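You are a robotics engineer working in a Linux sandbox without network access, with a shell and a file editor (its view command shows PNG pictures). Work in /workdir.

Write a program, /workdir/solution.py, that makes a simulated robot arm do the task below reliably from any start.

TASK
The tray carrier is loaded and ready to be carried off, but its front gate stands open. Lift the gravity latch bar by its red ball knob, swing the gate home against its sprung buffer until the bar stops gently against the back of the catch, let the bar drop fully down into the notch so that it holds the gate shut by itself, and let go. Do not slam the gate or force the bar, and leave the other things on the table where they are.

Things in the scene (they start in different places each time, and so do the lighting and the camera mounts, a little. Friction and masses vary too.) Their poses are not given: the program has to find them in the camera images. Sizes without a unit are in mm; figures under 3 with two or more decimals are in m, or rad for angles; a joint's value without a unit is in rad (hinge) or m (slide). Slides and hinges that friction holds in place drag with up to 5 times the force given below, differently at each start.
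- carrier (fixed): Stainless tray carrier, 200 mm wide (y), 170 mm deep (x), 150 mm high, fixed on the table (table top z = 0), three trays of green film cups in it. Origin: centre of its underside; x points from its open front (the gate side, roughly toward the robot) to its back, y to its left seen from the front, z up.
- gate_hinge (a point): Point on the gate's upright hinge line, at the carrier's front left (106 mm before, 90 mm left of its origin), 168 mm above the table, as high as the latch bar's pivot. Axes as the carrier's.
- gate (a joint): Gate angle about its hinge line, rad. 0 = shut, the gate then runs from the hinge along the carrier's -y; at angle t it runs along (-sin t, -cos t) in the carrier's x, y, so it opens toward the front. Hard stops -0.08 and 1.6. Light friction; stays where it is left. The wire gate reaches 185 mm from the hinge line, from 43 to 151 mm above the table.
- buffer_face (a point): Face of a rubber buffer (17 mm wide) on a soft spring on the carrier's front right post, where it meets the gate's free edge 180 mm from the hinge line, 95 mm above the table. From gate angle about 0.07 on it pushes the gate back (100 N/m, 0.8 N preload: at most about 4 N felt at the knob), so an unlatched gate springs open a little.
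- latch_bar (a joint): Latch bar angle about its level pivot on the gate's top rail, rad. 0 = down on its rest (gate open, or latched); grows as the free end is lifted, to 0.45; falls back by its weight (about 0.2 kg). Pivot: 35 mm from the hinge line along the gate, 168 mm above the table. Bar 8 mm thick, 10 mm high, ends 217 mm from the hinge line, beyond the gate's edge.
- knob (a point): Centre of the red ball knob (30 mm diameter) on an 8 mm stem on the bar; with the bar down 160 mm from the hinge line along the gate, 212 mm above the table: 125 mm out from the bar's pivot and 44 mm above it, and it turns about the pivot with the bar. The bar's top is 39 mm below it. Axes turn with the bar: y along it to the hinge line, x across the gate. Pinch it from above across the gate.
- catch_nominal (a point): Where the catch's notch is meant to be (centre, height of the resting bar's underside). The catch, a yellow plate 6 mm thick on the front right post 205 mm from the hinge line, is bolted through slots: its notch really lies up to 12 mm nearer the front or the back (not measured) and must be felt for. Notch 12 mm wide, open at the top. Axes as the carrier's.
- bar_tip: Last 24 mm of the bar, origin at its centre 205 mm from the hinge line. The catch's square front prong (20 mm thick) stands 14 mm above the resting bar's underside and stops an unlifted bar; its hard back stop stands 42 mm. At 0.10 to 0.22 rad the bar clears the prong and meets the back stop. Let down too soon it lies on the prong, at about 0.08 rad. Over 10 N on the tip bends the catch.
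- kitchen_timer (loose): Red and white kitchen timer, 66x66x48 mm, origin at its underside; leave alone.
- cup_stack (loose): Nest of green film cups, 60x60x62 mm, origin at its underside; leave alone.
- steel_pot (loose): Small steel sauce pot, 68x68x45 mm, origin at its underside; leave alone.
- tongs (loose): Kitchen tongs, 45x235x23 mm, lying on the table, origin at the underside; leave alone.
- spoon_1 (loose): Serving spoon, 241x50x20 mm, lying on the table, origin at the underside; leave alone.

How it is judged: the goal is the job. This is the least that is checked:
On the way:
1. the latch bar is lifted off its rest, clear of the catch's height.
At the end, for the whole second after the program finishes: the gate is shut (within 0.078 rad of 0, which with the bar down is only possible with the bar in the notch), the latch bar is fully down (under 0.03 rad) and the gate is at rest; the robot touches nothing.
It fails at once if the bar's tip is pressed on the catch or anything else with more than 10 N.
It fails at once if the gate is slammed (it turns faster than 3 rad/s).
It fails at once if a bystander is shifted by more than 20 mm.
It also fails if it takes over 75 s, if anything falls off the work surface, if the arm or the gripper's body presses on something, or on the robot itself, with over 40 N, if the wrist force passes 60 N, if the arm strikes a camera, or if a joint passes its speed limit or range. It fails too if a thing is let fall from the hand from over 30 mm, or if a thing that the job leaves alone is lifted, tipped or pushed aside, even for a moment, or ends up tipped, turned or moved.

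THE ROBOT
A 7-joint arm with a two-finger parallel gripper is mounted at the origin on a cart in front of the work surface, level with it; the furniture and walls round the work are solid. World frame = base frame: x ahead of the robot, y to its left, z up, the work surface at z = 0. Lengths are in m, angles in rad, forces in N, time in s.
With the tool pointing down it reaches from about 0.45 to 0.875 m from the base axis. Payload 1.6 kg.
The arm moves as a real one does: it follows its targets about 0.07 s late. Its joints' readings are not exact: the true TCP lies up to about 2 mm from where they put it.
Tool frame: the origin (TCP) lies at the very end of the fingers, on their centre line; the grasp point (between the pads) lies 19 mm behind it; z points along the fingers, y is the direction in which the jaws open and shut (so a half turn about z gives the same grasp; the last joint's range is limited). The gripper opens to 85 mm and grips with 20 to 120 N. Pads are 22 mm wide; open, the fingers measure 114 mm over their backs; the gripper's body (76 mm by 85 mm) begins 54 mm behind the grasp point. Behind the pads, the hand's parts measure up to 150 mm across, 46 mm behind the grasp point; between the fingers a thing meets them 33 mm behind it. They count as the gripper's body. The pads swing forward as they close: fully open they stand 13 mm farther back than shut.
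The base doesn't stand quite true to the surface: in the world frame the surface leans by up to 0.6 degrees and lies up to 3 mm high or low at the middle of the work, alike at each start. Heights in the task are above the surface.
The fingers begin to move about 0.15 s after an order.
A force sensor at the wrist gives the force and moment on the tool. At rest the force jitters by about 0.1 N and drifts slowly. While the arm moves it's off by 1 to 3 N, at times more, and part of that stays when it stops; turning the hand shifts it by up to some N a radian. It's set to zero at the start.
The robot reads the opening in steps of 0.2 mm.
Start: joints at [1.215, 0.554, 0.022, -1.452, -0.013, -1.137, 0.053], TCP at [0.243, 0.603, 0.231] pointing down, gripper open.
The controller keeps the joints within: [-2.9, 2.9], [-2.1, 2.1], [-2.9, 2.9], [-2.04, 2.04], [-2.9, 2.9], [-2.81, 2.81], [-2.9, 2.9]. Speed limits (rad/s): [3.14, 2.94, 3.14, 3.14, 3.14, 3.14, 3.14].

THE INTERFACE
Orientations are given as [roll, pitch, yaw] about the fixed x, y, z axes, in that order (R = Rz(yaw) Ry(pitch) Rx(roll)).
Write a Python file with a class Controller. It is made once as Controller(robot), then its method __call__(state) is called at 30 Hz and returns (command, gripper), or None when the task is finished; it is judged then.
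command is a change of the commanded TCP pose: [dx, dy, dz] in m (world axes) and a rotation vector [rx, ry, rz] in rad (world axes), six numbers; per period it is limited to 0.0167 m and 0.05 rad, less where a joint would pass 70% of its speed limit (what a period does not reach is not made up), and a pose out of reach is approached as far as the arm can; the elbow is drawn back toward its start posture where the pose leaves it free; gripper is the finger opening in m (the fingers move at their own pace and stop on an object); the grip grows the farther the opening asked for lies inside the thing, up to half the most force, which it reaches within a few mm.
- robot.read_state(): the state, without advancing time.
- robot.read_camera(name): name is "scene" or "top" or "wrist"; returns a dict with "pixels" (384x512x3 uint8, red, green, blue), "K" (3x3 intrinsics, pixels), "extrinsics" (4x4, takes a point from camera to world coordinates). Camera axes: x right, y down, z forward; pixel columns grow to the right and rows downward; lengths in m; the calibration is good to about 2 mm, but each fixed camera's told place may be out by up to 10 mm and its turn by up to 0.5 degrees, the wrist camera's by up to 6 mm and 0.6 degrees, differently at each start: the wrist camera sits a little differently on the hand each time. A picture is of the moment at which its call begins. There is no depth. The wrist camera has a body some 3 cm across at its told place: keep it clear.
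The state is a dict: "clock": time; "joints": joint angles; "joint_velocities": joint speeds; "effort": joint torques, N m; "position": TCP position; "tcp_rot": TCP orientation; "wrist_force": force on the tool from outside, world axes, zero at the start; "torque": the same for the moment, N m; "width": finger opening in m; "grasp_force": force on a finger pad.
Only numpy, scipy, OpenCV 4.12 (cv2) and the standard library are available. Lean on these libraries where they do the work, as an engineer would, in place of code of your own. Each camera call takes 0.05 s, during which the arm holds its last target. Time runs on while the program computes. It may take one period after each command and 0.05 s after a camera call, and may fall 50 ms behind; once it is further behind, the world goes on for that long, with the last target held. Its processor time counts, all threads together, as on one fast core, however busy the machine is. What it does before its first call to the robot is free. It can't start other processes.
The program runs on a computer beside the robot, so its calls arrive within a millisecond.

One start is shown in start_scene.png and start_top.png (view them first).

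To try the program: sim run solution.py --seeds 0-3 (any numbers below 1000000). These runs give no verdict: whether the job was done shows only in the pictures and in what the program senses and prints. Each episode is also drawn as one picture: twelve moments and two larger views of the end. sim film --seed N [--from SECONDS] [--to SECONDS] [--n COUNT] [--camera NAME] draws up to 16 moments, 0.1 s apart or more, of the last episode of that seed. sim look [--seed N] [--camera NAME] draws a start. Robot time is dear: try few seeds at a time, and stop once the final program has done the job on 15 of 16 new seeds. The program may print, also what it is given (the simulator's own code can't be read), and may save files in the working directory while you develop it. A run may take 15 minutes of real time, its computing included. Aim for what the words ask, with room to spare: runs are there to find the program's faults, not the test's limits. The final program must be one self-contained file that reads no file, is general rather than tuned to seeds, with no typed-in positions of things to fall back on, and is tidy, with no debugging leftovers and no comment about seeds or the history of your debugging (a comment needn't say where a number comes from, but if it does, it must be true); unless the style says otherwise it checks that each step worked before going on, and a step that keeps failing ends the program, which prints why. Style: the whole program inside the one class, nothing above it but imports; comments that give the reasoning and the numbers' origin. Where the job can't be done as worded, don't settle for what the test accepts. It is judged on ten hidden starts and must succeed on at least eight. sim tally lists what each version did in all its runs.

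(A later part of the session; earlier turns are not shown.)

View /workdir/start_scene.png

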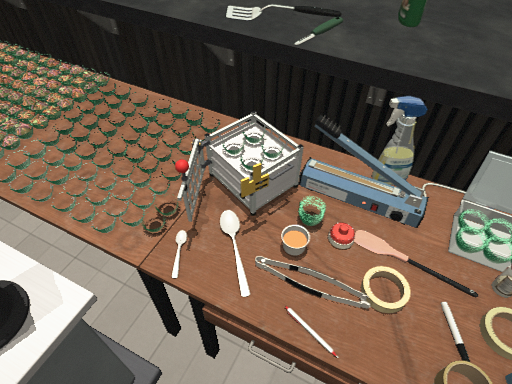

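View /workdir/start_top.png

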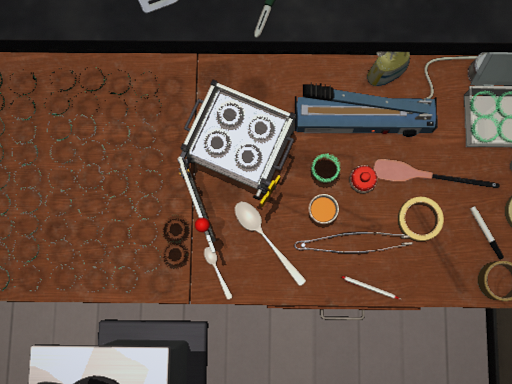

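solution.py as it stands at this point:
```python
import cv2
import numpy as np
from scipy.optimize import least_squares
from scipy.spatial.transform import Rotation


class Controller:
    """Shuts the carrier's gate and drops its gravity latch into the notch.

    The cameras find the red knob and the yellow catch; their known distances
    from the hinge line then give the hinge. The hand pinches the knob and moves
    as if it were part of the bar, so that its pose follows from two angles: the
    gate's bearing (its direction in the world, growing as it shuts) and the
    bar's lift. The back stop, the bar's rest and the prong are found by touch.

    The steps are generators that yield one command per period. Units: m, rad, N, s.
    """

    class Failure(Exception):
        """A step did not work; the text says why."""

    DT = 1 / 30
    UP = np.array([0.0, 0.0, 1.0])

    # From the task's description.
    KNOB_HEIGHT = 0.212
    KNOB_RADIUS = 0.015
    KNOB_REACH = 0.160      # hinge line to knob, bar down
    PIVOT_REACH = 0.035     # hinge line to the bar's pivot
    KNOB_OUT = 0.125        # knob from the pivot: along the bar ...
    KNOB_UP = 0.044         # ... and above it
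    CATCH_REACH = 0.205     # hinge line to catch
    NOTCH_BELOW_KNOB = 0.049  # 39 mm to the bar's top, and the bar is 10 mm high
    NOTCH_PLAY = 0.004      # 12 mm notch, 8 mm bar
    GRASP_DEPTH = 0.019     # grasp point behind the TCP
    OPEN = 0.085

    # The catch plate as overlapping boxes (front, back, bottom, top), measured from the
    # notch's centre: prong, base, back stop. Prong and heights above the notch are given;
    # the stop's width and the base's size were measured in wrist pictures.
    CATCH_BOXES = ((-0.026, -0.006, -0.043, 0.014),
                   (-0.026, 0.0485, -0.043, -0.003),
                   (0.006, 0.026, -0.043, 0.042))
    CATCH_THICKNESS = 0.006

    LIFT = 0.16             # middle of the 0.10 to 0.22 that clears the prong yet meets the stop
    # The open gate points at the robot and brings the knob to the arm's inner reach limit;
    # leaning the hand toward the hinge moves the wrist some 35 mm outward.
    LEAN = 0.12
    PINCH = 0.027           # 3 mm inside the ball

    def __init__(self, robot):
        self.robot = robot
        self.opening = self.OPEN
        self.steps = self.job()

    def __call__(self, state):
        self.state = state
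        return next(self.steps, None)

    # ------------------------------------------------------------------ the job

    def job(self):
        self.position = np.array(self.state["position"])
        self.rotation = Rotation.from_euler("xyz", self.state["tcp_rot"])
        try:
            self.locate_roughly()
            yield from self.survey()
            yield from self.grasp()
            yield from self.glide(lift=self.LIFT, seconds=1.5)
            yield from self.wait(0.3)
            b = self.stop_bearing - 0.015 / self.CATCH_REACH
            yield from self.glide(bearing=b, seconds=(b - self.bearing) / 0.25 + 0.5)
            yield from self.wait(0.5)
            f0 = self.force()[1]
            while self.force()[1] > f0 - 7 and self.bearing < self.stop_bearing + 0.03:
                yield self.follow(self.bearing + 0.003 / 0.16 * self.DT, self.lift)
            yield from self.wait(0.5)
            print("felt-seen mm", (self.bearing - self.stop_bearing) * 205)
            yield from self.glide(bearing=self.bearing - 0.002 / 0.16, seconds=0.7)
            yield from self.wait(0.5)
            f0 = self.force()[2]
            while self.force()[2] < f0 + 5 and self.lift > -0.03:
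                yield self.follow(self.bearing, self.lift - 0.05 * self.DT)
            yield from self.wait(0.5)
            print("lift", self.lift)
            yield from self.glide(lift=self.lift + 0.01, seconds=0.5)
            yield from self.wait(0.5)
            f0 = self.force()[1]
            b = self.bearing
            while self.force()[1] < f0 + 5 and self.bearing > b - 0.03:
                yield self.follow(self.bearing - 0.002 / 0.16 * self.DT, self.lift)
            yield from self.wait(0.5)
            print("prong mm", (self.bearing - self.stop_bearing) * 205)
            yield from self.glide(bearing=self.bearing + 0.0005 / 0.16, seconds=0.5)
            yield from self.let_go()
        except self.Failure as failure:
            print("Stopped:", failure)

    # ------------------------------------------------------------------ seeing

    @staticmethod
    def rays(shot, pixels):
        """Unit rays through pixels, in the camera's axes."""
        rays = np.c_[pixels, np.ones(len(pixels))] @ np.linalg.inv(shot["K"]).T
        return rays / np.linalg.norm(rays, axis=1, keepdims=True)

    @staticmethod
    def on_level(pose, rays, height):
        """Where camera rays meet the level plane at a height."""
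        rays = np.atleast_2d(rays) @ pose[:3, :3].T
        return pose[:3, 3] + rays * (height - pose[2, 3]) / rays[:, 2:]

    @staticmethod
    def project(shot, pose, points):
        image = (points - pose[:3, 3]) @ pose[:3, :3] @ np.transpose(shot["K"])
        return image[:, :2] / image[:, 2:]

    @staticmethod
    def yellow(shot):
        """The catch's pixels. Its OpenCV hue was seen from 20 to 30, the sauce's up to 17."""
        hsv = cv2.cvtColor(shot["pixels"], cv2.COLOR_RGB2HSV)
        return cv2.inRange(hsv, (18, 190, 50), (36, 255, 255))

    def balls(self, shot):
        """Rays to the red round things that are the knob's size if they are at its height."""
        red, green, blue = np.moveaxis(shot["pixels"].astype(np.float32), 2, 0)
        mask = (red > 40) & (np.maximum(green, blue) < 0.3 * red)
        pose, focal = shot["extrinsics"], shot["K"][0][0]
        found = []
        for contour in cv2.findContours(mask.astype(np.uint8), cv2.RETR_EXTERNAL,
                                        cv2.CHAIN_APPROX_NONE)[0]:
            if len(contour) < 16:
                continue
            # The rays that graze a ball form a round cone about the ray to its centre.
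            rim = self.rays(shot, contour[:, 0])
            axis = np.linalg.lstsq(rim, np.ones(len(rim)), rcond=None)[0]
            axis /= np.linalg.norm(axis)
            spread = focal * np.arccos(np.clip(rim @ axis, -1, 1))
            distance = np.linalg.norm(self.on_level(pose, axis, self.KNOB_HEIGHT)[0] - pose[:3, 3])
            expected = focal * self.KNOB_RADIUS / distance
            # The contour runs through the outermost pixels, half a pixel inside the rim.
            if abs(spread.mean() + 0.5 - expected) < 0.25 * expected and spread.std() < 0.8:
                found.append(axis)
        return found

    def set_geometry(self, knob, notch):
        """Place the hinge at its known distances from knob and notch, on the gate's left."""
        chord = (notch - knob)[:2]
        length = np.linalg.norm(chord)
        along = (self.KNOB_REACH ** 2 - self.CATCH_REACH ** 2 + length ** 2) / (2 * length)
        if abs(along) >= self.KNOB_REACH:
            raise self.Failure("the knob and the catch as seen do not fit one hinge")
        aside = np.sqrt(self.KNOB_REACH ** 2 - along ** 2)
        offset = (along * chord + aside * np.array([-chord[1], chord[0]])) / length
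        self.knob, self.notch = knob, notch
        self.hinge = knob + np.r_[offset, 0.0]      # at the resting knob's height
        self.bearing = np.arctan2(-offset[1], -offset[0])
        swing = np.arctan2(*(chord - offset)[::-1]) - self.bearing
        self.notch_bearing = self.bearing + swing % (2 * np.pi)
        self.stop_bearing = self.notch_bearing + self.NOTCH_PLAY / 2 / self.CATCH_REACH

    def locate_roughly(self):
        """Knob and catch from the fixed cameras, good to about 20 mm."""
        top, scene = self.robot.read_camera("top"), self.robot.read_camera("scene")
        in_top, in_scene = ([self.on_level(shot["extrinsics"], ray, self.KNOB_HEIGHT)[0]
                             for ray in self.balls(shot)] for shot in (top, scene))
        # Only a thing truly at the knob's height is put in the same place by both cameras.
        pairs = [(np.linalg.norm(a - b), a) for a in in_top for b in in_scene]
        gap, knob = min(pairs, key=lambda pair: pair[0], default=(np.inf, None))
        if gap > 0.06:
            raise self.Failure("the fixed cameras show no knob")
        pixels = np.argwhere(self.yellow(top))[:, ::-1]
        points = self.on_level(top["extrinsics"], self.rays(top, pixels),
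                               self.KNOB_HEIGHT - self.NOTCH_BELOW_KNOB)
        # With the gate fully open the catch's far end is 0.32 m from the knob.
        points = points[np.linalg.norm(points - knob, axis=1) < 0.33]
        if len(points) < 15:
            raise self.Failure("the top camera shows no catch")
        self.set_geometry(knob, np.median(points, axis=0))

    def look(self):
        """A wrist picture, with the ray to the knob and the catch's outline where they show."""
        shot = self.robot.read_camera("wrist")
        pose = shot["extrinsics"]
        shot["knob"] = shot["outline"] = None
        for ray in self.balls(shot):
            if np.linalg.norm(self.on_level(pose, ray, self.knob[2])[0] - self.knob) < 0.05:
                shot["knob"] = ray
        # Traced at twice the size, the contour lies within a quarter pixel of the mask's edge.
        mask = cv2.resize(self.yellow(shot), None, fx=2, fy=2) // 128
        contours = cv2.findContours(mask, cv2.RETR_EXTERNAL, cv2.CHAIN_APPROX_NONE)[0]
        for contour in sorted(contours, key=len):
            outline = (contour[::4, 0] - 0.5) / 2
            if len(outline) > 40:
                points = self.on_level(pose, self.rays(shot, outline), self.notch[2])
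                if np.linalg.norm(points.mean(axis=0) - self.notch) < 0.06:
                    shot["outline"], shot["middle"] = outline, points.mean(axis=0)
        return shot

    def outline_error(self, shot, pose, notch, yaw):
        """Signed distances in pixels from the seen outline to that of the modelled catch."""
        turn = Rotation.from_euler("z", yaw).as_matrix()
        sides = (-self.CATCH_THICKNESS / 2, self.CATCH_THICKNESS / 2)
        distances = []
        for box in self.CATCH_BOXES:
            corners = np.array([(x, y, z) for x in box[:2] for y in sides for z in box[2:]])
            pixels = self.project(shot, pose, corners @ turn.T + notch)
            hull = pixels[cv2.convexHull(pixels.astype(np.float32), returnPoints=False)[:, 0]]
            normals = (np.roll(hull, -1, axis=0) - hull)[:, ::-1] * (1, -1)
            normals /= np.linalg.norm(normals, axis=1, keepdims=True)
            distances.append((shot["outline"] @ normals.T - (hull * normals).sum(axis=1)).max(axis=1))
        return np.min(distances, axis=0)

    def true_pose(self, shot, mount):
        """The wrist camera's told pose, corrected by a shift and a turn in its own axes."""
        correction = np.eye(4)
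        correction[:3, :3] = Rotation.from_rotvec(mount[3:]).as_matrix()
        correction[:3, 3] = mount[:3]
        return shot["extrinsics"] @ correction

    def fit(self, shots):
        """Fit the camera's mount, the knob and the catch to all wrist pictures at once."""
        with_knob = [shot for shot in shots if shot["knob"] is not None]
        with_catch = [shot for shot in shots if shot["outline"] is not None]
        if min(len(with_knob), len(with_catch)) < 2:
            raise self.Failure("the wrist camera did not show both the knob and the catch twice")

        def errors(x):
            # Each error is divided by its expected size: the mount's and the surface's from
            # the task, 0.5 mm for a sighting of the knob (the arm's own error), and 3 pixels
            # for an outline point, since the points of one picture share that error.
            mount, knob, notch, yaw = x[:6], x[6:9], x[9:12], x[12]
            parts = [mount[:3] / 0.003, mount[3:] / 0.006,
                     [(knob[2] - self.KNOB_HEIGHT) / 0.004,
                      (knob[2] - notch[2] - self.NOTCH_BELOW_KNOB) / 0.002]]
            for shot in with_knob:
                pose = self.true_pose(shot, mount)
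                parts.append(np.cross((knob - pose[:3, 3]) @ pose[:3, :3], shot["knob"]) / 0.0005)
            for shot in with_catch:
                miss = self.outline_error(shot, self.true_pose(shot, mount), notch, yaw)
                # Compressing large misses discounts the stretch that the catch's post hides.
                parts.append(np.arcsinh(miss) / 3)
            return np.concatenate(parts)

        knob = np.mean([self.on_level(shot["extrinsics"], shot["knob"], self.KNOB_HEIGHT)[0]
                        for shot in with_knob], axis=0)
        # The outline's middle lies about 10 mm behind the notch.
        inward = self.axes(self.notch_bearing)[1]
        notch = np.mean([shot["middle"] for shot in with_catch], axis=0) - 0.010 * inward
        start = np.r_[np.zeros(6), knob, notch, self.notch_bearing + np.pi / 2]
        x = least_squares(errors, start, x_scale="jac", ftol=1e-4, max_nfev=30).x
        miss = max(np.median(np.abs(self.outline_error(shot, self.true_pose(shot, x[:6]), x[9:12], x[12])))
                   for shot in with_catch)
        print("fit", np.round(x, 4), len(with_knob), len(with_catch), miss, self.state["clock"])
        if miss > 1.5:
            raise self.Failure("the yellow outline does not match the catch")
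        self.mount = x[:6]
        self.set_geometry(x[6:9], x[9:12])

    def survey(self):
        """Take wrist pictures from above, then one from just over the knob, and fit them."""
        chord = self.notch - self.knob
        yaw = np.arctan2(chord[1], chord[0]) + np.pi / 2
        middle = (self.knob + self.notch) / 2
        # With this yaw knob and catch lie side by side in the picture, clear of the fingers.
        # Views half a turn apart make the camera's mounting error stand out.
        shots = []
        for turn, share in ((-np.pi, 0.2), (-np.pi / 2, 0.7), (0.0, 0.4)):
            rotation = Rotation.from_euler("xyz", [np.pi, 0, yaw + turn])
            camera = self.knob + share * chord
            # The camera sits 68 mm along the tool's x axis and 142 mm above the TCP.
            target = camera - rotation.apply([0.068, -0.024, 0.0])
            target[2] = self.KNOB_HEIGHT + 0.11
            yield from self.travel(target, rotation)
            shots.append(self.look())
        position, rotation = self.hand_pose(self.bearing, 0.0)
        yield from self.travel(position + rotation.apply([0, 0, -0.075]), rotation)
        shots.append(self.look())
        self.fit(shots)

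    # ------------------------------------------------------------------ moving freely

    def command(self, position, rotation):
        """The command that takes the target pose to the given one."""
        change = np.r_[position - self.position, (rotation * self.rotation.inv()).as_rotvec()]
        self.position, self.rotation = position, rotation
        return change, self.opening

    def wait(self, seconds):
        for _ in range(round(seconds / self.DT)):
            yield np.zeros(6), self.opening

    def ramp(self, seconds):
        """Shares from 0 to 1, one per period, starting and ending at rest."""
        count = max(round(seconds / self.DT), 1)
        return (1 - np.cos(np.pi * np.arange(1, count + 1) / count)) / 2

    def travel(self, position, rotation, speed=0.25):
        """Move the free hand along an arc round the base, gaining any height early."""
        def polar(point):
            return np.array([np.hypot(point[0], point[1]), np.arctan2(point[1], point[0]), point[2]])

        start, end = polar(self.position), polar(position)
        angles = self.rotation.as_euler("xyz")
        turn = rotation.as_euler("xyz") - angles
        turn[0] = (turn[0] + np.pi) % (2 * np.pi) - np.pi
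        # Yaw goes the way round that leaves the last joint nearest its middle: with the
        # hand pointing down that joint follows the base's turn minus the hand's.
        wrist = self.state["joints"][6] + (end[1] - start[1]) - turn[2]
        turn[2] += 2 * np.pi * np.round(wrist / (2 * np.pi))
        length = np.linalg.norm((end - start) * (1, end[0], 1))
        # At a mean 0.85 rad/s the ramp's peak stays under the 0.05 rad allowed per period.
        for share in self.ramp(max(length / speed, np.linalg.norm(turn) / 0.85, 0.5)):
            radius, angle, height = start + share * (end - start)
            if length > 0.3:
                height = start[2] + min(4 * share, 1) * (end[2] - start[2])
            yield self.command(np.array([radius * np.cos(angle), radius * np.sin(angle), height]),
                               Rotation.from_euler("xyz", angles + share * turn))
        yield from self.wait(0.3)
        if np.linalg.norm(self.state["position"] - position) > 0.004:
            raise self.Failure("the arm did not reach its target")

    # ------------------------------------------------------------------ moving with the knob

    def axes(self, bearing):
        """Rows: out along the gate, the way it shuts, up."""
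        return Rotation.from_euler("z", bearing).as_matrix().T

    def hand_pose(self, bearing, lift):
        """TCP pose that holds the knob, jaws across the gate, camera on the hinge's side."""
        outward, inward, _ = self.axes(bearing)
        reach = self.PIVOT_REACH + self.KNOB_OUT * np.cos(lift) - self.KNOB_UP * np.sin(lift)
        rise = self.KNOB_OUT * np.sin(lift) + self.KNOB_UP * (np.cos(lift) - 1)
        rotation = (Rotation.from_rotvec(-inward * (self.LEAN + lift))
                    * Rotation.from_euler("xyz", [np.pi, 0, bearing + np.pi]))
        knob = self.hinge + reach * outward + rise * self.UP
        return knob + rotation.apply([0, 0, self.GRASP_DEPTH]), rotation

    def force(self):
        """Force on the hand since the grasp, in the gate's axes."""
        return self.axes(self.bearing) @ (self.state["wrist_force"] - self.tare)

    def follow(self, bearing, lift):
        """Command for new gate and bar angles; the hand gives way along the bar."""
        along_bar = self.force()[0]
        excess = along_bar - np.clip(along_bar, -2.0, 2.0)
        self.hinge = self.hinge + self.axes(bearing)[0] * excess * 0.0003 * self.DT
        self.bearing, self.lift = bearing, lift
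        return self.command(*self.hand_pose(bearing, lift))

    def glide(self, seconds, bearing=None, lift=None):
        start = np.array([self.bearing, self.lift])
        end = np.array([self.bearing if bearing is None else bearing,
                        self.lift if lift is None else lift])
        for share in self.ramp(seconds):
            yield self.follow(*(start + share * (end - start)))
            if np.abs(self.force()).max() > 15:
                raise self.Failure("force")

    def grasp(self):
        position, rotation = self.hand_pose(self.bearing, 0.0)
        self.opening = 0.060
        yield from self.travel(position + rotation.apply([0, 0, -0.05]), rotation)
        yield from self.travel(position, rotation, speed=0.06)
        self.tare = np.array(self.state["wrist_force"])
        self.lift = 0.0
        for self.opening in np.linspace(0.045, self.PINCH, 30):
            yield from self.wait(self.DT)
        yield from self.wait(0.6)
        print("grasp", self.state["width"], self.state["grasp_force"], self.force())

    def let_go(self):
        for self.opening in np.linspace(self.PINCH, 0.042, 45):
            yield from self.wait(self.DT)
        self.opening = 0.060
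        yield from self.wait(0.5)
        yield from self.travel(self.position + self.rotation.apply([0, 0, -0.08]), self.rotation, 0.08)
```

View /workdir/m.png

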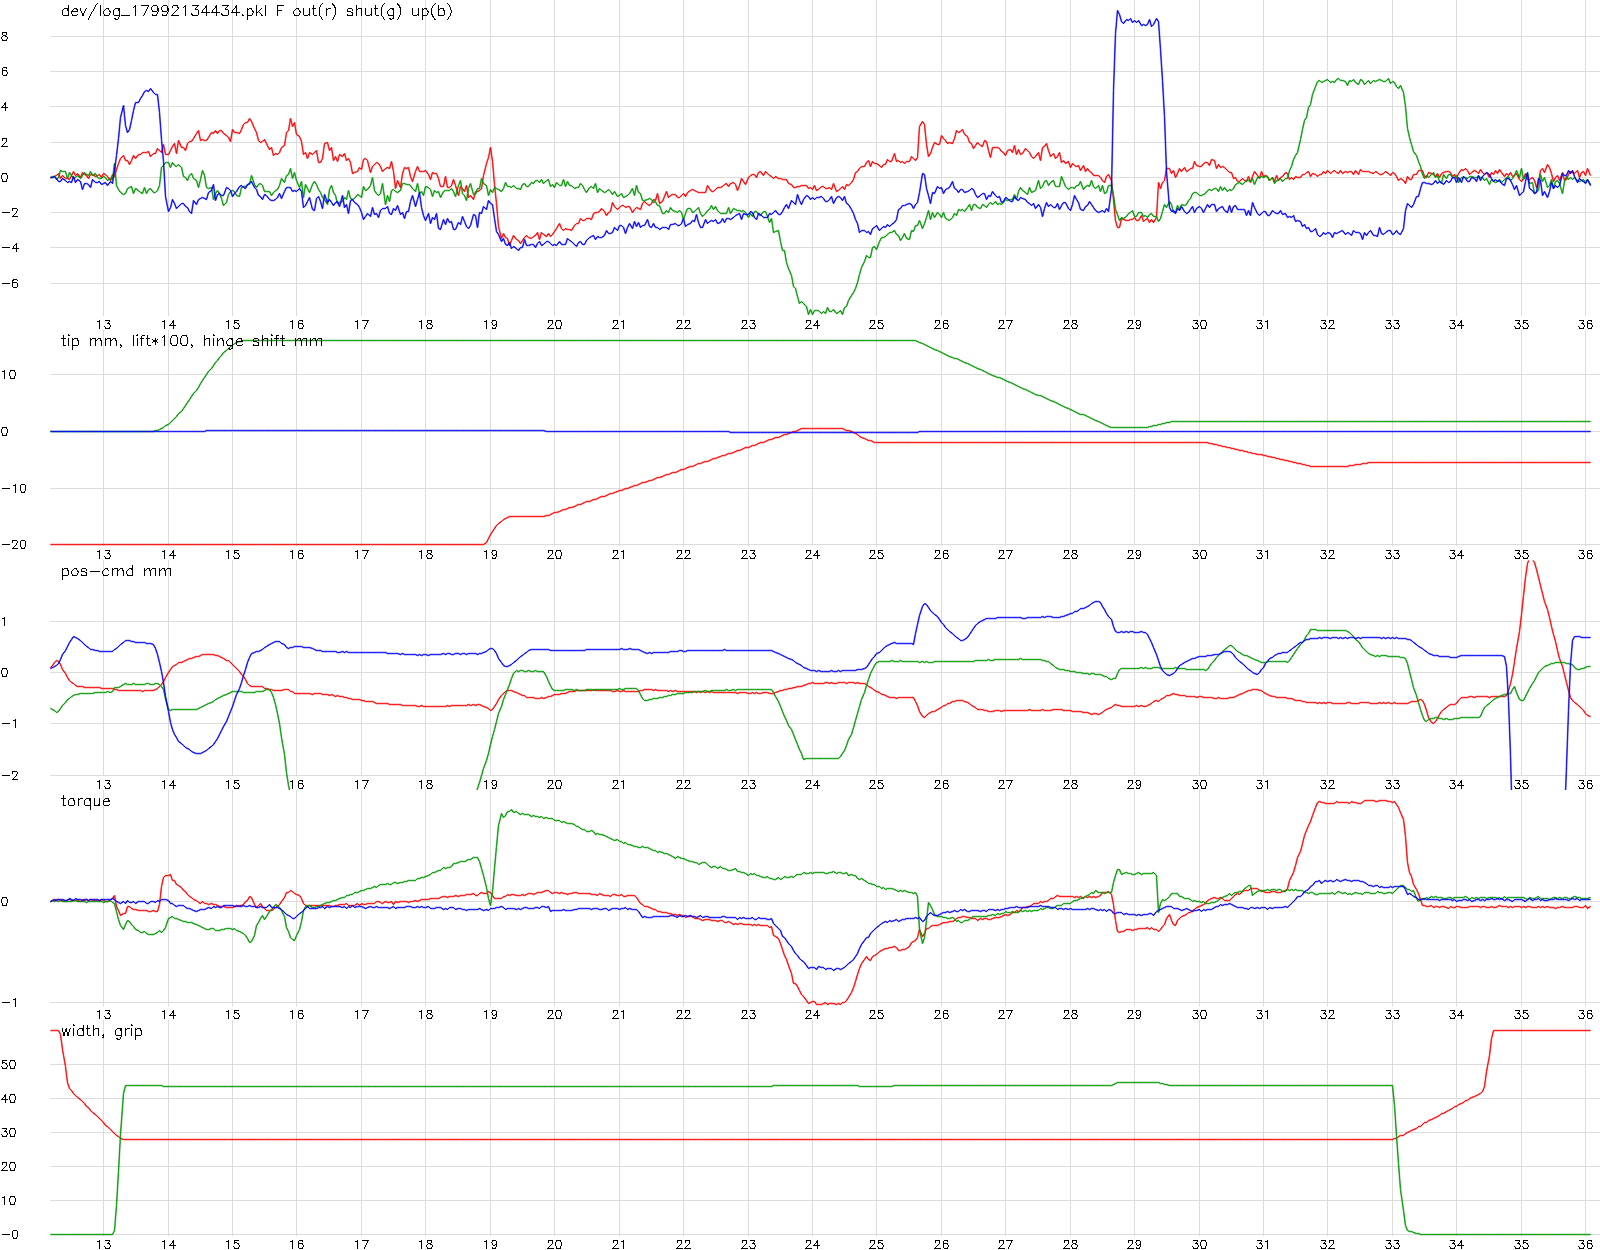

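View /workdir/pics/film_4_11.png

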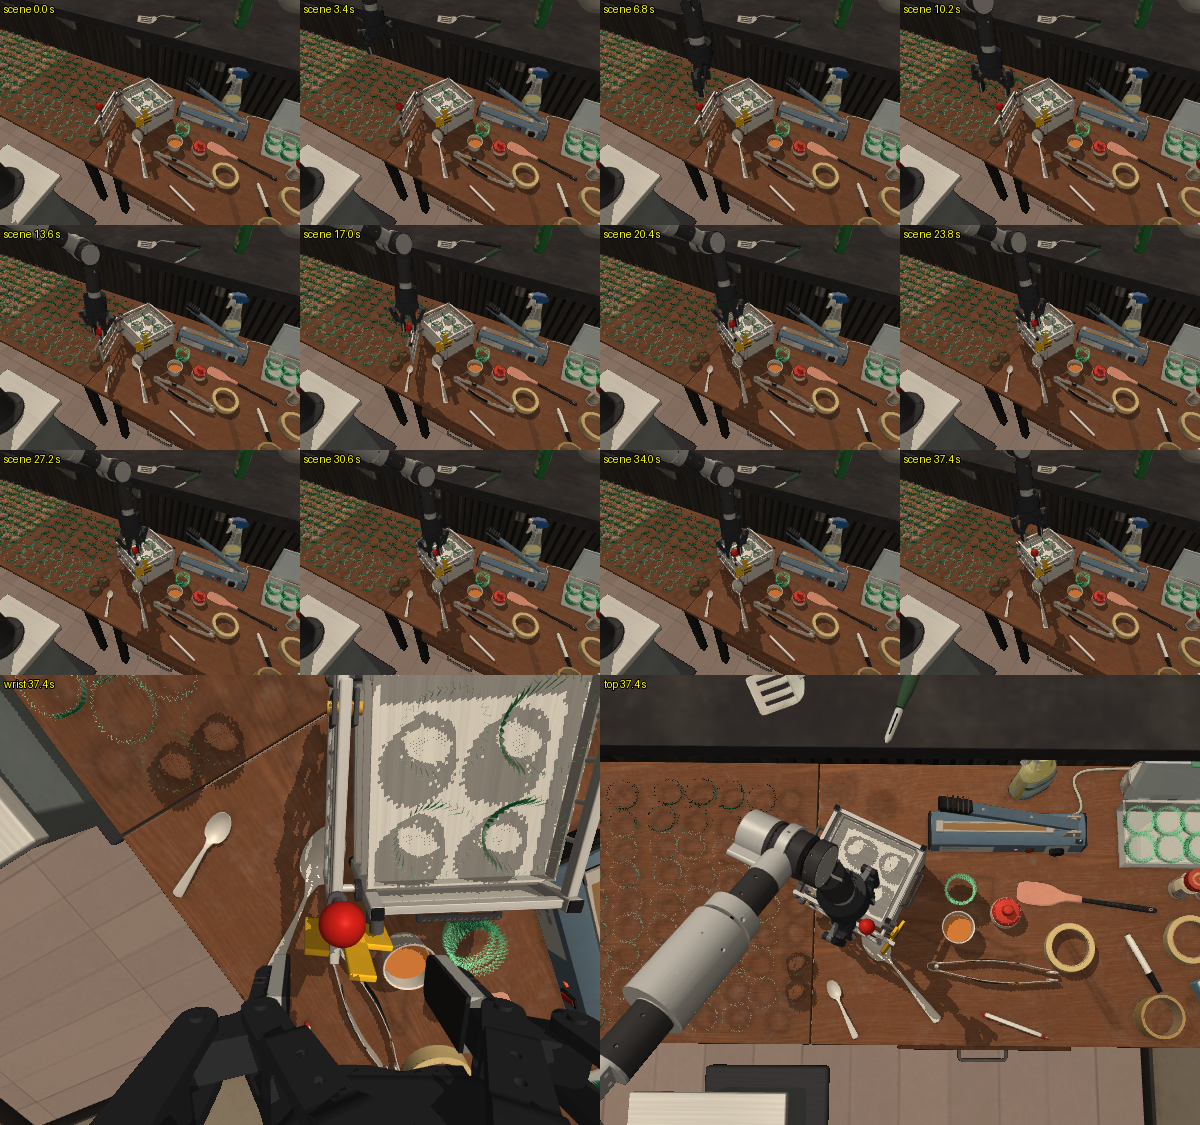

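```bash
cd /workdir; python3 - <<'E'
s=open('solution.py').read()
def between(a,b,new):
    global s
    i=s.index(a); j=s.index(b,i) if b else len(s)
    s=s[:i]+new+s[j:]
def rep(a,b):
    global s
    assert s.count(a)==1,a
    s=s.replace(a,b)
rep('import cv2\n','from collections import deque\n\nimport cv2\n')
between('    PINCH = 0.027','    # ------------------------------------------------------------------ seeing','''    PINCH = 0.028           # 2 mm inside the ball: a light grip, ample for a 0.2 kg bar
    CLEAR = 0.060           # opening that leaves 15 mm on each side of the ball
    # A rise in force that marks a hard stop: twice what the buffer adds over a short
    # stretch (0.8 N preload, 0.1 N/mm), a quarter of what bends the catch.
    TOUCH = 2.5
    # Most force along the gate, across it and upward. The knob has the shorter lever, so
    # 9 N across the gate is 7 N at the tip; the other two are borne by the pivot and rest.
    MOST_FORCE = (20.0, 9.0, 20.0)

    def __init__(self, robot):
        self.robot = robot
        self.opening = self.OPEN
        self.holding = False
        self.forces = deque(maxlen=3)
        self.steps = self.job()

    def __call__(self, state):
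        self.state = state
        self.forces.append(state["wrist_force"])
        return next(self.steps, None)

    # ------------------------------------------------------------------ the job

    def job(self):
        self.position = np.array(self.state["position"])
        self.rotation = Rotation.from_euler("xyz", self.state["tcp_rot"])
        try:
            yield from self.insist(self.locate_roughly)
            yield from self.insist(self.take_hold)
            yield from self.insist(self.latch)
            yield from self.let_go()
            yield from self.insist(self.inspect)
            print("The gate is shut and latched.")
        except self.Failure as failure:
            print("Stopped:", failure)
            if self.holding:
                yield from self.abandon()

    def insist(self, step, tries=3):
        """Run a step, again if it fails, while there is time left to finish within 75 s."""
        for attempt in range(1, tries + 1):
            try:
                return (yield from step())
            except self.Failure as failure:
                if attempt == tries or self.state["clock"] > 48:
                    raise
                print("Trying again:", failure)

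    def take_hold(self):
        """Find the knob precisely, come down over it and pinch it."""
        yield from self.survey()
        position, rotation = self.hand_pose(self.bearing, 0.0)
        self.opening = self.CLEAR
        yield from self.travel(position + rotation.apply([0, 0, -0.05]), rotation)
        yield from self.travel(position, rotation, speed=0.06)
        self.tare = np.mean(self.forces, axis=0)
        # Closing slowly lets the gate centre the ball between the pads without a knock.
        yield from self.move_fingers(0.045, self.PINCH, 1.0)
        yield from self.wait(0.5)
        if not self.gripping():
            yield from self.let_go()
            raise self.Failure("the fingers did not close on the knob")
        self.holding = True

    def latch(self):
        """Lift the bar, swing it to the back stop and lower it into the notch."""
        yield from self.glide(self.bearing, self.LIFT, 1.5)
        # Feeling starts farther from the stop as seen than the 12 mm its slots allow.
        near = self.stop_bearing - 0.015 / self.CATCH_REACH
        # A mean 0.25 rad/s peaks at 0.4, far from the 3 rad/s of a slam.
        yield from self.glide(near, self.LIFT, 0.5 + abs(near - self.bearing) / 0.25)
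        yield from self.wait(0.3)
        if not (yield from self.feel(swing=0.003, distance=0.024)):
            raise self.Failure("no back stop was felt")
        print("felt-seen", (self.bearing - self.stop_bearing) * 205)
        # The touch bends arm and fingers by about 1 mm; 1 mm more frees the bar of the stop
        # and still leaves most of the notch's 4 mm play on the prong's side.
        yield from self.glide(self.bearing - 0.002 / self.CATCH_REACH, self.LIFT, 0.5)
        yield from self.lower()
        print("seat", self.lift)
        # The prong would stop the bar at 0.08 rad; half that tells it from the rest.
        if self.lift > 0.04:
            raise self.Failure("the bar came down on the prong")
        # Easing the gate back until the prong takes the buffer's push proves that the latch
        # holds, and leaves no play for the gate to snap through when it is let go.
        if not (yield from self.feel(swing=-0.002, distance=0.007)):
            raise self.Failure("the lowered bar does not hold the gate")
        print("prong", (self.bearing - self.stop_bearing) * 205)

    def lower(self):
        """Let the bar down until something bears it."""
        # Quickly only to 0.115 rad, 4 mm at the knob above where the prong could be met.
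        yield from self.glide(self.bearing, min(self.lift, 0.115), 0.8)
        yield from self.wait(0.2)
        if not (yield from self.feel(rise=-0.002, distance=self.lift * self.KNOB_OUT + 0.005)):
            raise self.Failure("the bar's rest was not felt")
        # The arm is stiff upright, about 15 N/mm, so 0.4 mm takes the pressure off again.
        yield from self.glide(self.bearing, self.lift + 0.0004 / self.KNOB_OUT, 0.2)
        yield from self.wait(0.2)

    def let_go(self):
        """Open slowly, so that the gate settles gently, and draw the hand back."""
        self.holding = False
        yield from self.move_fingers(self.PINCH, 0.040, 1.2)
        self.opening = self.CLEAR
        yield from self.wait(0.5)
        yield from self.travel(self.position + self.rotation.apply([0, 0, -0.08]), self.rotation, 0.08)

    def inspect(self):
        """Check in a picture that the knob has stayed where the latched bar holds it."""
        yield from self.wait(0.3)
        shot = self.robot.read_camera("wrist")
        pose = self.true_pose(shot, self.mount)
        latched = (self.knob_position(self.bearing, 0.0) - pose[:3, 3]) @ pose[:3, :3]
        misses = [np.linalg.norm(np.cross(latched, ray)) for ray in self.balls(shot)]
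        print("miss", misses)
        if min(misses, default=np.inf) > 0.005:
            raise self.Failure("after letting go, the knob is not seen in its latched place")

    def abandon(self):
        """After a failure, set the bar down if that can be done, and let go."""
        for step in (self.lower, self.let_go):
            try:
                yield from step()
            except self.Failure as failure:
                print("While backing out:", failure)

''')
between('''        """The catch's pixels.''','    def balls','''        """Mask of the catch's colour, as against the orange sauce that may lie behind it."""
        hsv = cv2.cvtColor(shot["pixels"], cv2.COLOR_RGB2HSV)
        # The light's tint trades hue for saturation. In pictures under many lights this sum
        # stayed under 16 for the sauce and over 27 for the catch's top.
        yellowness = hsv[..., 0] + (hsv[..., 1] - 190.0) / 4
        return cv2.inRange(hsv, (17, 170, 50), (36, 255, 255)) * (yellowness > 20)

''')
rep('''        top, scene = self.robot''','''        yield from self.wait(self.DT)
        top, scene = self.robot''')
rep("        self.bearing = np.arctan2(-offset[1], -offset[0])\n","        self.bearing, self.lift = np.arctan2(-offset[1], -offset[0]), 0.0\n")
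rep('''    def travel(self''','''    def move_fingers(self, start, end, seconds):
        for opening in np.linspace(start, end, round(seconds / self.DT)):
            self.opening = opening
            yield from self.wait(self.DT)

    def travel(self''')
between('    def hand_pose',None,'''    def knob_position(self, bearing, lift):
        reach = self.PIVOT_REACH + self.KNOB_OUT * np.cos(lift) - self.KNOB_UP * np.sin(lift)
        rise = self.KNOB_OUT * np.sin(lift) + self.KNOB_UP * (np.cos(lift) - 1)
        return self.hinge + np.array([reach, 0.0, rise]) @ self.axes(bearing)

    def hand_pose(self, bearing, lift):
        """TCP pose that holds the knob, jaws across the gate, camera on the hinge's side."""
        rotation = Rotation.from_euler("xyz", [np.pi, self.LEAN + lift, bearing + np.pi])
        return self.knob_position(bearing, lift) + rotation.apply([0, 0, self.GRASP_DEPTH]), rotation

    def gripping(self):
        return (self.state["grasp_force"] > 8
                and abs(self.state["width"] - 2 * self.KNOB_RADIUS) < 0.004)

    def force(self):
        """Smoothed force on the hand since just before the grasp, in the gate's axes."""
        return self.axes(self.bearing) @ (np.mean(self.forces, axis=0) - self.tare)

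    def follow(self, bearing, lift):
        """One period's move to new gate and bar angles, with grip and force checked."""
        force = self.force()
        if not self.gripping():
            raise self.Failure("the knob slipped from the fingers")
        # A move that eases an excessive force is allowed, so that the hand can back out.
        step = self.axes(self.bearing) @ (self.knob_position(bearing, lift)
                                          - self.knob_position(self.bearing, self.lift))
        if np.any(np.abs(force) > self.MOST_FORCE) and force @ step < 0:
            raise self.Failure(f"the knob resists with {np.linalg.norm(force):.0f} N")
        # The knob cannot move along the gate, so force that way beyond the sensor's 2 N or so
        # of error means the hinge is misplaced: shift it, slowly enough for the arm's lag.
        excess = force[0] - np.clip(force[0], -2.0, 2.0)
        self.hinge = self.hinge + self.axes(bearing)[0] * excess * 0.0003 * self.DT
        self.bearing, self.lift = bearing, lift
        return self.command(*self.hand_pose(bearing, lift))

    def glide(self, bearing, lift, seconds):
        """Move the held knob smoothly to the given gate and bar angles."""
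        start, end = np.array([self.bearing, self.lift]), np.array([bearing, lift])
        for share in self.ramp(seconds):
            yield self.follow(*(start + share * (end - start)))

    def feel(self, distance, swing=0.0, rise=0.0):
        """Creep the knob at the given speeds; True at a hard stop within the distance.

        The sensor's zero wanders and the buffer's push is unknown, so a stop is told by
        the resistance rising within 0.7 s, and by its staying up once the arm has halted.
        """
        speed = np.hypot(swing, rise)
        against = -np.array([0.0, swing, rise]) / speed
        recent = deque(maxlen=round(0.7 / self.DT))
        for _ in range(round(distance / speed / self.DT)):
            recent.append(self.force() @ against)
            before = np.median(list(recent)[:5])
            if recent[-1] - before > self.TOUCH:
                yield from self.wait(0.2)
                if self.force() @ against - before > 0.8 * self.TOUCH:
                    return True
            yield self.follow(self.bearing + swing / self.KNOB_REACH * self.DT,
                              self.lift + rise / self.KNOB_OUT * self.DT)
        return False
''')
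open('solution.py','w').write(s)
E
python3 - <<'E'
import sys; sys.path.insert(0,'/workdir')
import numpy as np
from scipy.spatial.transform import Rotation as R
b,l=-2.5,.28
inward=R.from_euler('z',b).as_matrix().T[1]
print(((R.from_rotvec(-inward*l)*R.from_euler('xyz',[np.pi,0,b+np.pi]))*R.from_euler('xyz',[np.pi,l,b+np.pi]).inv()).magnitude())
E
cat solution.py dev/tail.py > dev/logged.py; sim run dev/logged.py --seeds 15-16
```

```text
5.671776494392482e-17
seed 15: ran (37.74 s, 0.09 s of it while the program computed)
  peaks (forces smoothed over 0.04 s; joint_speed as a share of its limit): {'wrist_N': 7.1, 'joint_speed': 0.43}
  printed:
    fit [ 4.700e-03  1.000e-04  4.000e-04  4.000e-03  4.300e-03 -2.200e-03
      4.153e-01 -2.365e-01  2.150e-01  4.745e-01 -3.543e-01  1.642e-01
     -6.131e-01] 4 4 1.0439503754836608 10.1167
    felt-seen -2.1875000000025624
    seat 0.0094000000000005
    prong -7.347916666669725
    miss []
    Trying again: after letting go, the knob is not seen in its latched place
    miss []
    Trying again: after letting go, the knob is not seen in its latched place
    miss []
    Stopped: after letting go, the knob is not seen in its latched place
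    dev/log_17992136057.pkl
seed 16: ran (1.7 s)
  peaks (forces smoothed over 0.04 s; joint_speed as a share of its limit): {'wrist_N': 0.03, 'joint_speed': 0.0}
  printed:
    Trying again: the fixed cameras show no knob
    Trying again: the fixed cameras show no knob
    Stopped: the fixed cameras show no knob
    dev/log_17992135714.pkl
seed 15 drawn, picture: /workdir/pics/film_6_15.png
seed 16 drawn, picture: /workdir/pics/film_6_16.png
2 run
```

```bash
cd /workdir; cat > dev/b.py <<'E'
import sys; sys.path.insert(0,'.')
import pickle,cv2,numpy as np
from solution import Controller
C=Controller(None)
ims=[]
for f,idx in (('dev/log_17992136057.pkl',[0,1,-1]),('dev/log_17992135714.pkl',[0,1]),('dev/log_17992134434.pkl',[-1])):
    S=pickle.load(open(f,'rb'))['shots']
    for i in idx:
        n,shot=S[i]
        r,g,b=np.moveaxis(shot['pixels'].astype(np.float32),2,0); mask=(r>40)&(np.maximum(g,b)<.3*r)
        pose,focal=shot['extrinsics'],shot['K'][0][0]; best=None
        for c in cv2.findContours(mask.astype(np.uint8),cv2.RETR_EXTERNAL,cv2.CHAIN_APPROX_NONE)[0]:
            if len(c)<16: continue
            rim=C.rays(shot,c[:,0]);a=np.linalg.lstsq(rim,np.ones(len(rim)),rcond=None)[0];a/=np.linalg.norm(a)
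            sp=focal*np.arccos(np.clip(rim@a,-1,1));p=C.on_level(pose,a,.212)[0];e=focal*.015/np.linalg.norm(p-pose[:3,3])
            print(f,n,c[:,0].mean(0).round(),len(c),'r %.2f exp %.2f std %.2f'%(sp.mean()+.5,e,sp.std()),p.round(3))
        im=shot['pixels'][...,::-1].copy(); im[mask]=(255,255,0); ims.append(im)
cv2.imwrite('m.png',np.vstack([np.hstack(ims[:3]),np.hstack(ims[3:])]))
E
python3 dev/b.py
```

View /workdir/m.png

```text
dev/log_17992136057.pkl top [189. 221.] 39 r 7.02 exp 7.43 std 0.37 [ 0.414 -0.23   0.212]
dev/log_17992136057.pkl top [355. 172.] 77 r 11.75 exp 7.34 std 0.66 [ 0.511 -0.566  0.212]
dev/log_17992136057.pkl scene [506. 271.] 35 r 4.57 exp 6.90 std 1.47 [ 0.455 -0.913  0.212]
dev/log_17992136057.pkl scene [170. 173.] 34 r 6.07 exp 6.60 std 0.32 [ 0.411 -0.242  0.212]
dev/log_17992136057.pkl wrist [280. 206.] 111 r 17.67 exp 20.35 std 1.15 [ 0.485 -0.313  0.212]
dev/log_17992135714.pkl top [177. 230.] 39 r 7.05 exp 7.26 std 0.32 [ 0.383 -0.213  0.212]
dev/log_17992135714.pkl top [356. 174.] 70 r 11.78 exp 7.15 std 0.51 [ 0.496 -0.583  0.212]
dev/log_17992135714.pkl scene [506. 277.] 30 r 3.24 exp 6.86 std 1.01 [ 0.469 -0.905  0.212]
dev/log_17992135714.pkl scene [160. 172.] 40 r 5.02 exp 6.45 std 1.40 [ 0.388 -0.208  0.212]
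dev/log_17992134434.pkl wrist [295. 194.] 119 r 20.83 exp 21.64 std 0.36 [ 0.376 -0.222  0.212]
```

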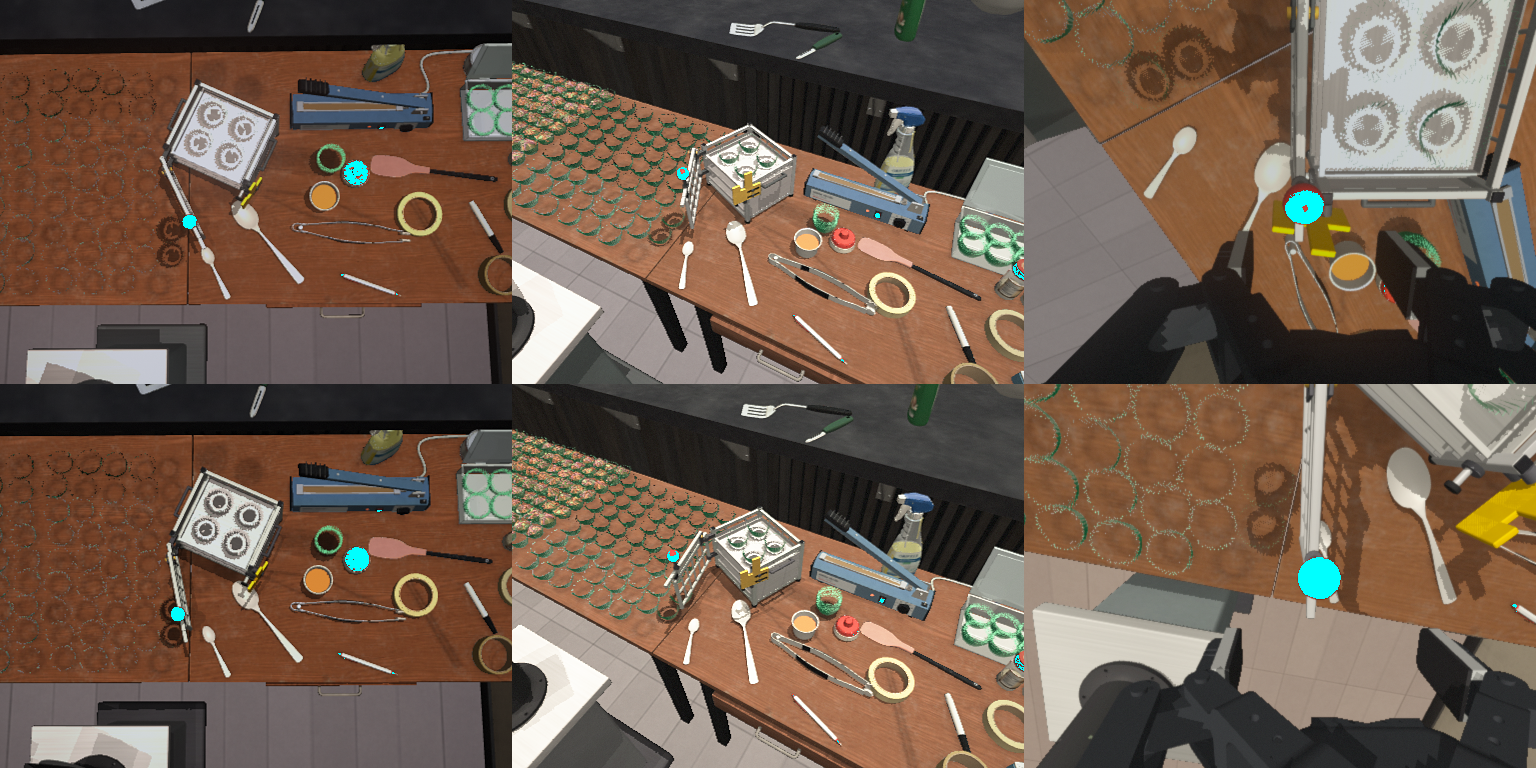

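```bash
cd /workdir; cat > dev/c.py <<'E'
import sys; sys.path.insert(0,'.')
import pickle,cv2,numpy as np
from solution import Controller
C=Controller(None); np.set_printoptions(linewidth=220)
S=pickle.load(open('dev/log_17992136057.pkl','rb'))['shots']
p=S[-1][1]['pixels']; print(p[200,254:304:2].T); print(p[180:230:2,278].T)
p=pickle.load(open('dev/log_17992135714.pkl','rb'))['shots'][1][1]['pixels']; print(p[162:181,161].T)
a=[s['pixels'][...,::-1] for n,s in S[2:6]]; b=[]
for n,s in S[2:6]:
    im=s['pixels'][...,::-1].copy(); im[C.yellow(s)>0]=(255,0,255); b.append(im)
cv2.imwrite('m.png',np.vstack([np.hstack(a),np.hstack(b)]))
E
python3 dev/c.py
```

View /workdir/m.png

```text
[[132 136 122 115 134 147 158 167 173 178 183 187 190 191 190 190 187 185 182 178 172 163 148  93  81]
 [ 93  95  77  43  44  45  43  44  46  45  46  47  48  48  42  43  40  42  40  42  43  41  44  61  74]
 [ 49  58  50  35  36  34  34  33  34  33  33  37  35  34  27  29  29  32  28  30  30  31  35  57  70]]
[[ 74  67 105 117 132 146 159 167 175 183 190 195 201 203 203 203 203 203 204 203 201 193 178 195 193]
 [ 69  57  48  46  46  46  44  44  45  44  48  46  51  58  58  54  52  53  47  40  37  37 107 193 190]
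 [ 65  50  41  39  39  37  38  35  31  34  35  34  35  40  41  39  36  36  28  19  13  19  93 181 179]]
[[168 167  33 101 255 255 253 253 253 249 240 226 201 167 131 119  98 104 133]
 [116 118  96  82  77  84  88  91  85  77  68  60  54  44  33  31  37  76  96]
 [ 87  91  65  54  75  78  81  84  79  73  64  56  49  40  30  30  31  62  73]]
```

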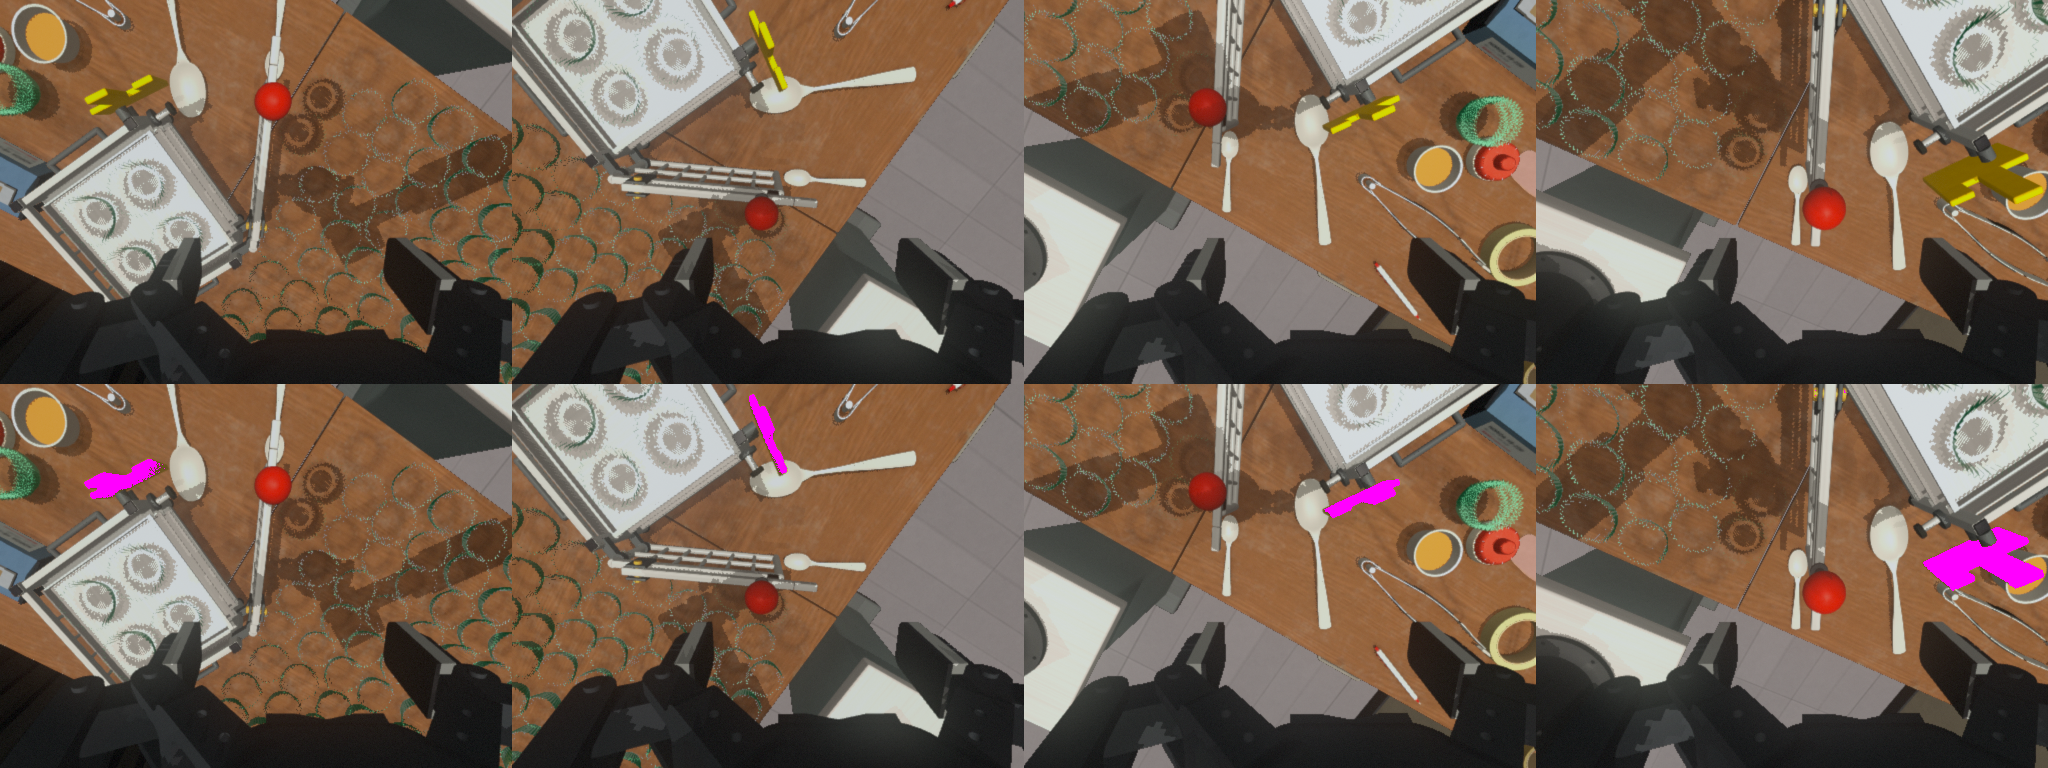

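```bash
cd /workdir; python3 - <<'E'
s=open('solution.py').read()
a="        mask = (red > 40) & (np.maximum(green, blue) < 0.3 * red)\n"
b="""        # Gloss and haze add grey to the ball, so it is told from the brown table less by its
        # saturation than by its green and blue being alike.
        mask = ((red > 40) & (np.maximum(green, blue) < 0.55 * red)
                & (red - green - 2 * (green - blue) > 0.33 * red))
"""
assert a in s
open('solution.py','w').write(s.replace(a,b))
E
mkdir -p dev/top dev/scene; mv pics/look_* dev/top/; for s in $(seq 10 49); do f=$(sim look --seed $s --camera scene | cut -d' ' -f2); mv $f dev/scene/$s.png; done; for s in $(seq 34 59); do f=$(sim look --seed $s --camera top | cut -d' ' -f2); mv $f dev/top/s$s.png; done
cat > dev/d.py <<'E'
import sys; sys.path.insert(0,'.')
import pickle,cv2,numpy as np,glob
from solution import Controller
C=Controller(None); np.set_printoptions(linewidth=220,precision=4,suppress=True)
S0=dict(pickle.load(open('dev/log_17992135714.pkl','rb'))['shots'][:2])
def info(shot):
    r,g,b=np.moveaxis(shot['pixels'].astype(np.float32),2,0); mask=(r>40)&(np.maximum(g,b)<.55*r)&(r-g-2*(g-b)>.33*r)
    pose,focal=shot['extrinsics'],shot['K'][0][0]; o=[]
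    for c in cv2.findContours(mask.astype(np.uint8),cv2.RETR_EXTERNAL,cv2.CHAIN_APPROX_NONE)[0]:
        if len(c)<16: continue
        rim=C.rays(shot,c[:,0]);a=np.linalg.lstsq(rim,np.ones(len(rim)),rcond=None)[0];a/=np.linalg.norm(a)
        sp=focal*np.arccos(np.clip(rim@a,-1,1));p=C.on_level(pose,a,.212)[0];e=focal*.015/np.linalg.norm(p-pose[:3,3])
        if np.linalg.norm(p[:2]-[.41,-.27])<.15:o.append('%.2f/%.2f'%((sp.mean()+.5)/e,sp.std()))
    return ' '.join(o)+' n=%d'%len(C.balls(shot))
for n in ('top','scene'):
    print(n,[info(dict(S0[n],pixels=cv2.imread(f)[...,::-1].copy())) for f in sorted(glob.glob(f'dev/{n}/*'))])
print([int((C.yellow(dict(pixels=cv2.imread(f)[...,::-1].copy()))[110:300,150:400]>0).sum()) for f in sorted(glob.glob('dev/top/*'))])
for f in sorted(glob.glob('dev/log_*')):
    S=pickle.load(open(f,'rb'))['shots']; print(f,[info(s) for n,s in S])
    W=[s for n,s in S if n=='wrist'][:4]
    if not W: continue
    class R:
        q=[S[0][1],S[1][1]]+W
        def read_camera(s,n): return dict(s.q.pop(0))
    C.robot=R(); C.state={'clock':0}; list(C.locate_roughly()); print(C.knob,C.notch,C.hinge); C.fit([C.look() for _ in W]); print(C.hinge)
for f in glob.glob('dev/p1_*'): print([info(c) for _,c in pickle.load(open(f,'rb'))['views']])
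E
python3 dev/d.py
```

```text
top ['1.02/0.31 n=1', '1.01/0.35 n=1', '1.03/0.32 n=1', '1.03/0.30 n=1', '1.02/0.30 n=1', '1.00/0.31 n=1', '1.03/0.33 n=1', '1.02/0.41 n=1', '0.98/0.28 n=1', '1.02/0.41 n=1', '1.00/0.35 n=1', '0.99/0.27 n=1', '1.01/0.30 n=1', '1.02/0.42 n=1', '1.03/0.32 n=1', '1.01/0.30 n=1', '1.00/0.30 n=1', '1.03/0.36 n=1', '1.01/0.36 n=1', '1.00/0.32 n=1', '1.00/0.34 n=1', '1.00/0.38 n=1', '1.00/0.29 n=1', '1.00/0.31 n=1', '1.01/0.29 n=1', '0.99/0.26 n=1', '1.02/0.26 n=1', '1.02/0.30 n=1', '1.01/0.32 n=1', '1.00/0.33 n=1', '1.03/0.26 n=1', '1.03/0.31 n=1', '1.00/0.29 n=1', '1.00/0.32 n=1', '1.01/0.34 n=1', '1.02/0.31 n=1', '1.00/0.30 n=1', '1.03/0.31 n=1', '1.02/0.31 n=1', '1.03/0.31 n=1', '1.02/0.32 n=1', '1.01/0.33 n=1', '1.02/0.32 n=1', '1.01/0.33 n=1', '0.99/0.29 n=1', '1.03/0.30 n=1', '1.00/0.34 n=1', '1.01/0.30 n=1', '1.02/0.30 n=1', '1.01/0.27 n=1']
scene ['1.00/0.31 n=1', '0.98/0.24 n=1', '0.97/0.27 n=1', '1.06/0.30 n=1', '0.99/0.27 n=1', '0.99/0.30 n=1', '0.99/0.35 n=1', '1.01/0.27 n=1', '0.95/0.30 n=1', '0.95/0.27 n=1', '0.99/0.30 n=1', '0.98/0.28 n=1', '0.94/0.31 n=1', '0.99/0.28 n=1', '0.98/0.21 n=1', '0.97/0.34 n=1', '1.01/0.39 n=1', '1.02/0.31 n=1', '0.95/0.32 n=1', '0.99/0.29 n=1', '1.00/0.30 n=1', '0.98/0.27 n=1', '1.00/0.30 n=1', '0.97/0.33 n=1', '0.97/0.27 n=1', '1.03/0.28 n=1', '1.01/0.29 n=1', '0.93/0.31 n=1', '0.99/0.31 n=1', '0.97/0.26 n=1', '1.01/0.34 n=1', '0.98/0.26 n=1', '1.03/0.24 n=1', '1.00/0.24 n=1', '1.00/0.31 n=1', '0.97/0.27 n=1', '0.97/0.24 n=1', '0.93/0.28 n=1', '1.01/0.34 n=1', '0.97/0.26 n=1']
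[162, 133, 119, 137, 112, 162, 119, 165, 112, 138, 99, 126, 136, 103, 113, 95, 138, 174, 141, 117, 131, 132, 170, 130, 107, 92, 111, 137, 108, 136, 123, 92, 90, 132, 116, 142, 113, 163, 120, 115, 125, 142, 135, 143, 89, 161, 122, 160, 96, 123]
dev/log_17992134434.pkl ['1.00/0.31 n=1', '0.98/0.24 n=1', '0.97/0.36 n=1', '0.98/0.29 n=1', '0.98/0.34 n=1', '0.98/0.31 n=1']
[ 0.3675 -0.2185  0.212 ] [ 0.4394 -0.3741  0.163 ] [ 0.5244 -0.1875  0.212 ]
fit [-0.0009 -0.0038 -0.0028  0.004  -0.0068 -0.0056  0.3802 -0.2191  0.21    0.4423 -0.3693  0.1616 -0.6032] 4 4 0.6324717800727058 0
[ 0.537  -0.1875  0.21  ]
dev/log_17992135714.pkl ['1.01/0.32 n=1', '0.99/0.35 n=1', '1.01/0.32 n=1', '0.99/0.35 n=1', '1.00/0.31 n=1', '0.99/0.35 n=1']
dev/log_17992136057.pkl ['1.00/0.30 n=1', '0.97/0.30 n=1', '0.99/0.31 n=1', '0.99/0.26 n=1', '0.99/0.27 n=1', '1.00/0.28 n=1', '0.99/0.30 n=1', '0.99/0.31 n=1', '0.99/0.32 n=1']
[ 0.4143 -0.2302  0.212 ] [ 0.4866 -0.3502  0.163 ] [ 0.5569 -0.1576  0.212 ]
fit [ 0.0049  0.0001 -0.0002  0.0037  0.0038 -0.0025  0.4151 -0.2365  0.2136  0.4746 -0.3546  0.1643 -0.6116] 4 4 0.9856207232430734 0
[ 0.5598 -0.1681  0.2136]
['0.99/0.29 n=1', '0.99/0.30 n=1', '0.99/0.30 n=1', '0.99/0.31 n=1', '0.98/0.33 n=1']
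['0.98/0.28 n=1', '0.98/0.36 n=1', '0.98/0.37 n=1', '0.98/0.46 n=1', '0.13/0.44 0.97/0.29 n=1']
```

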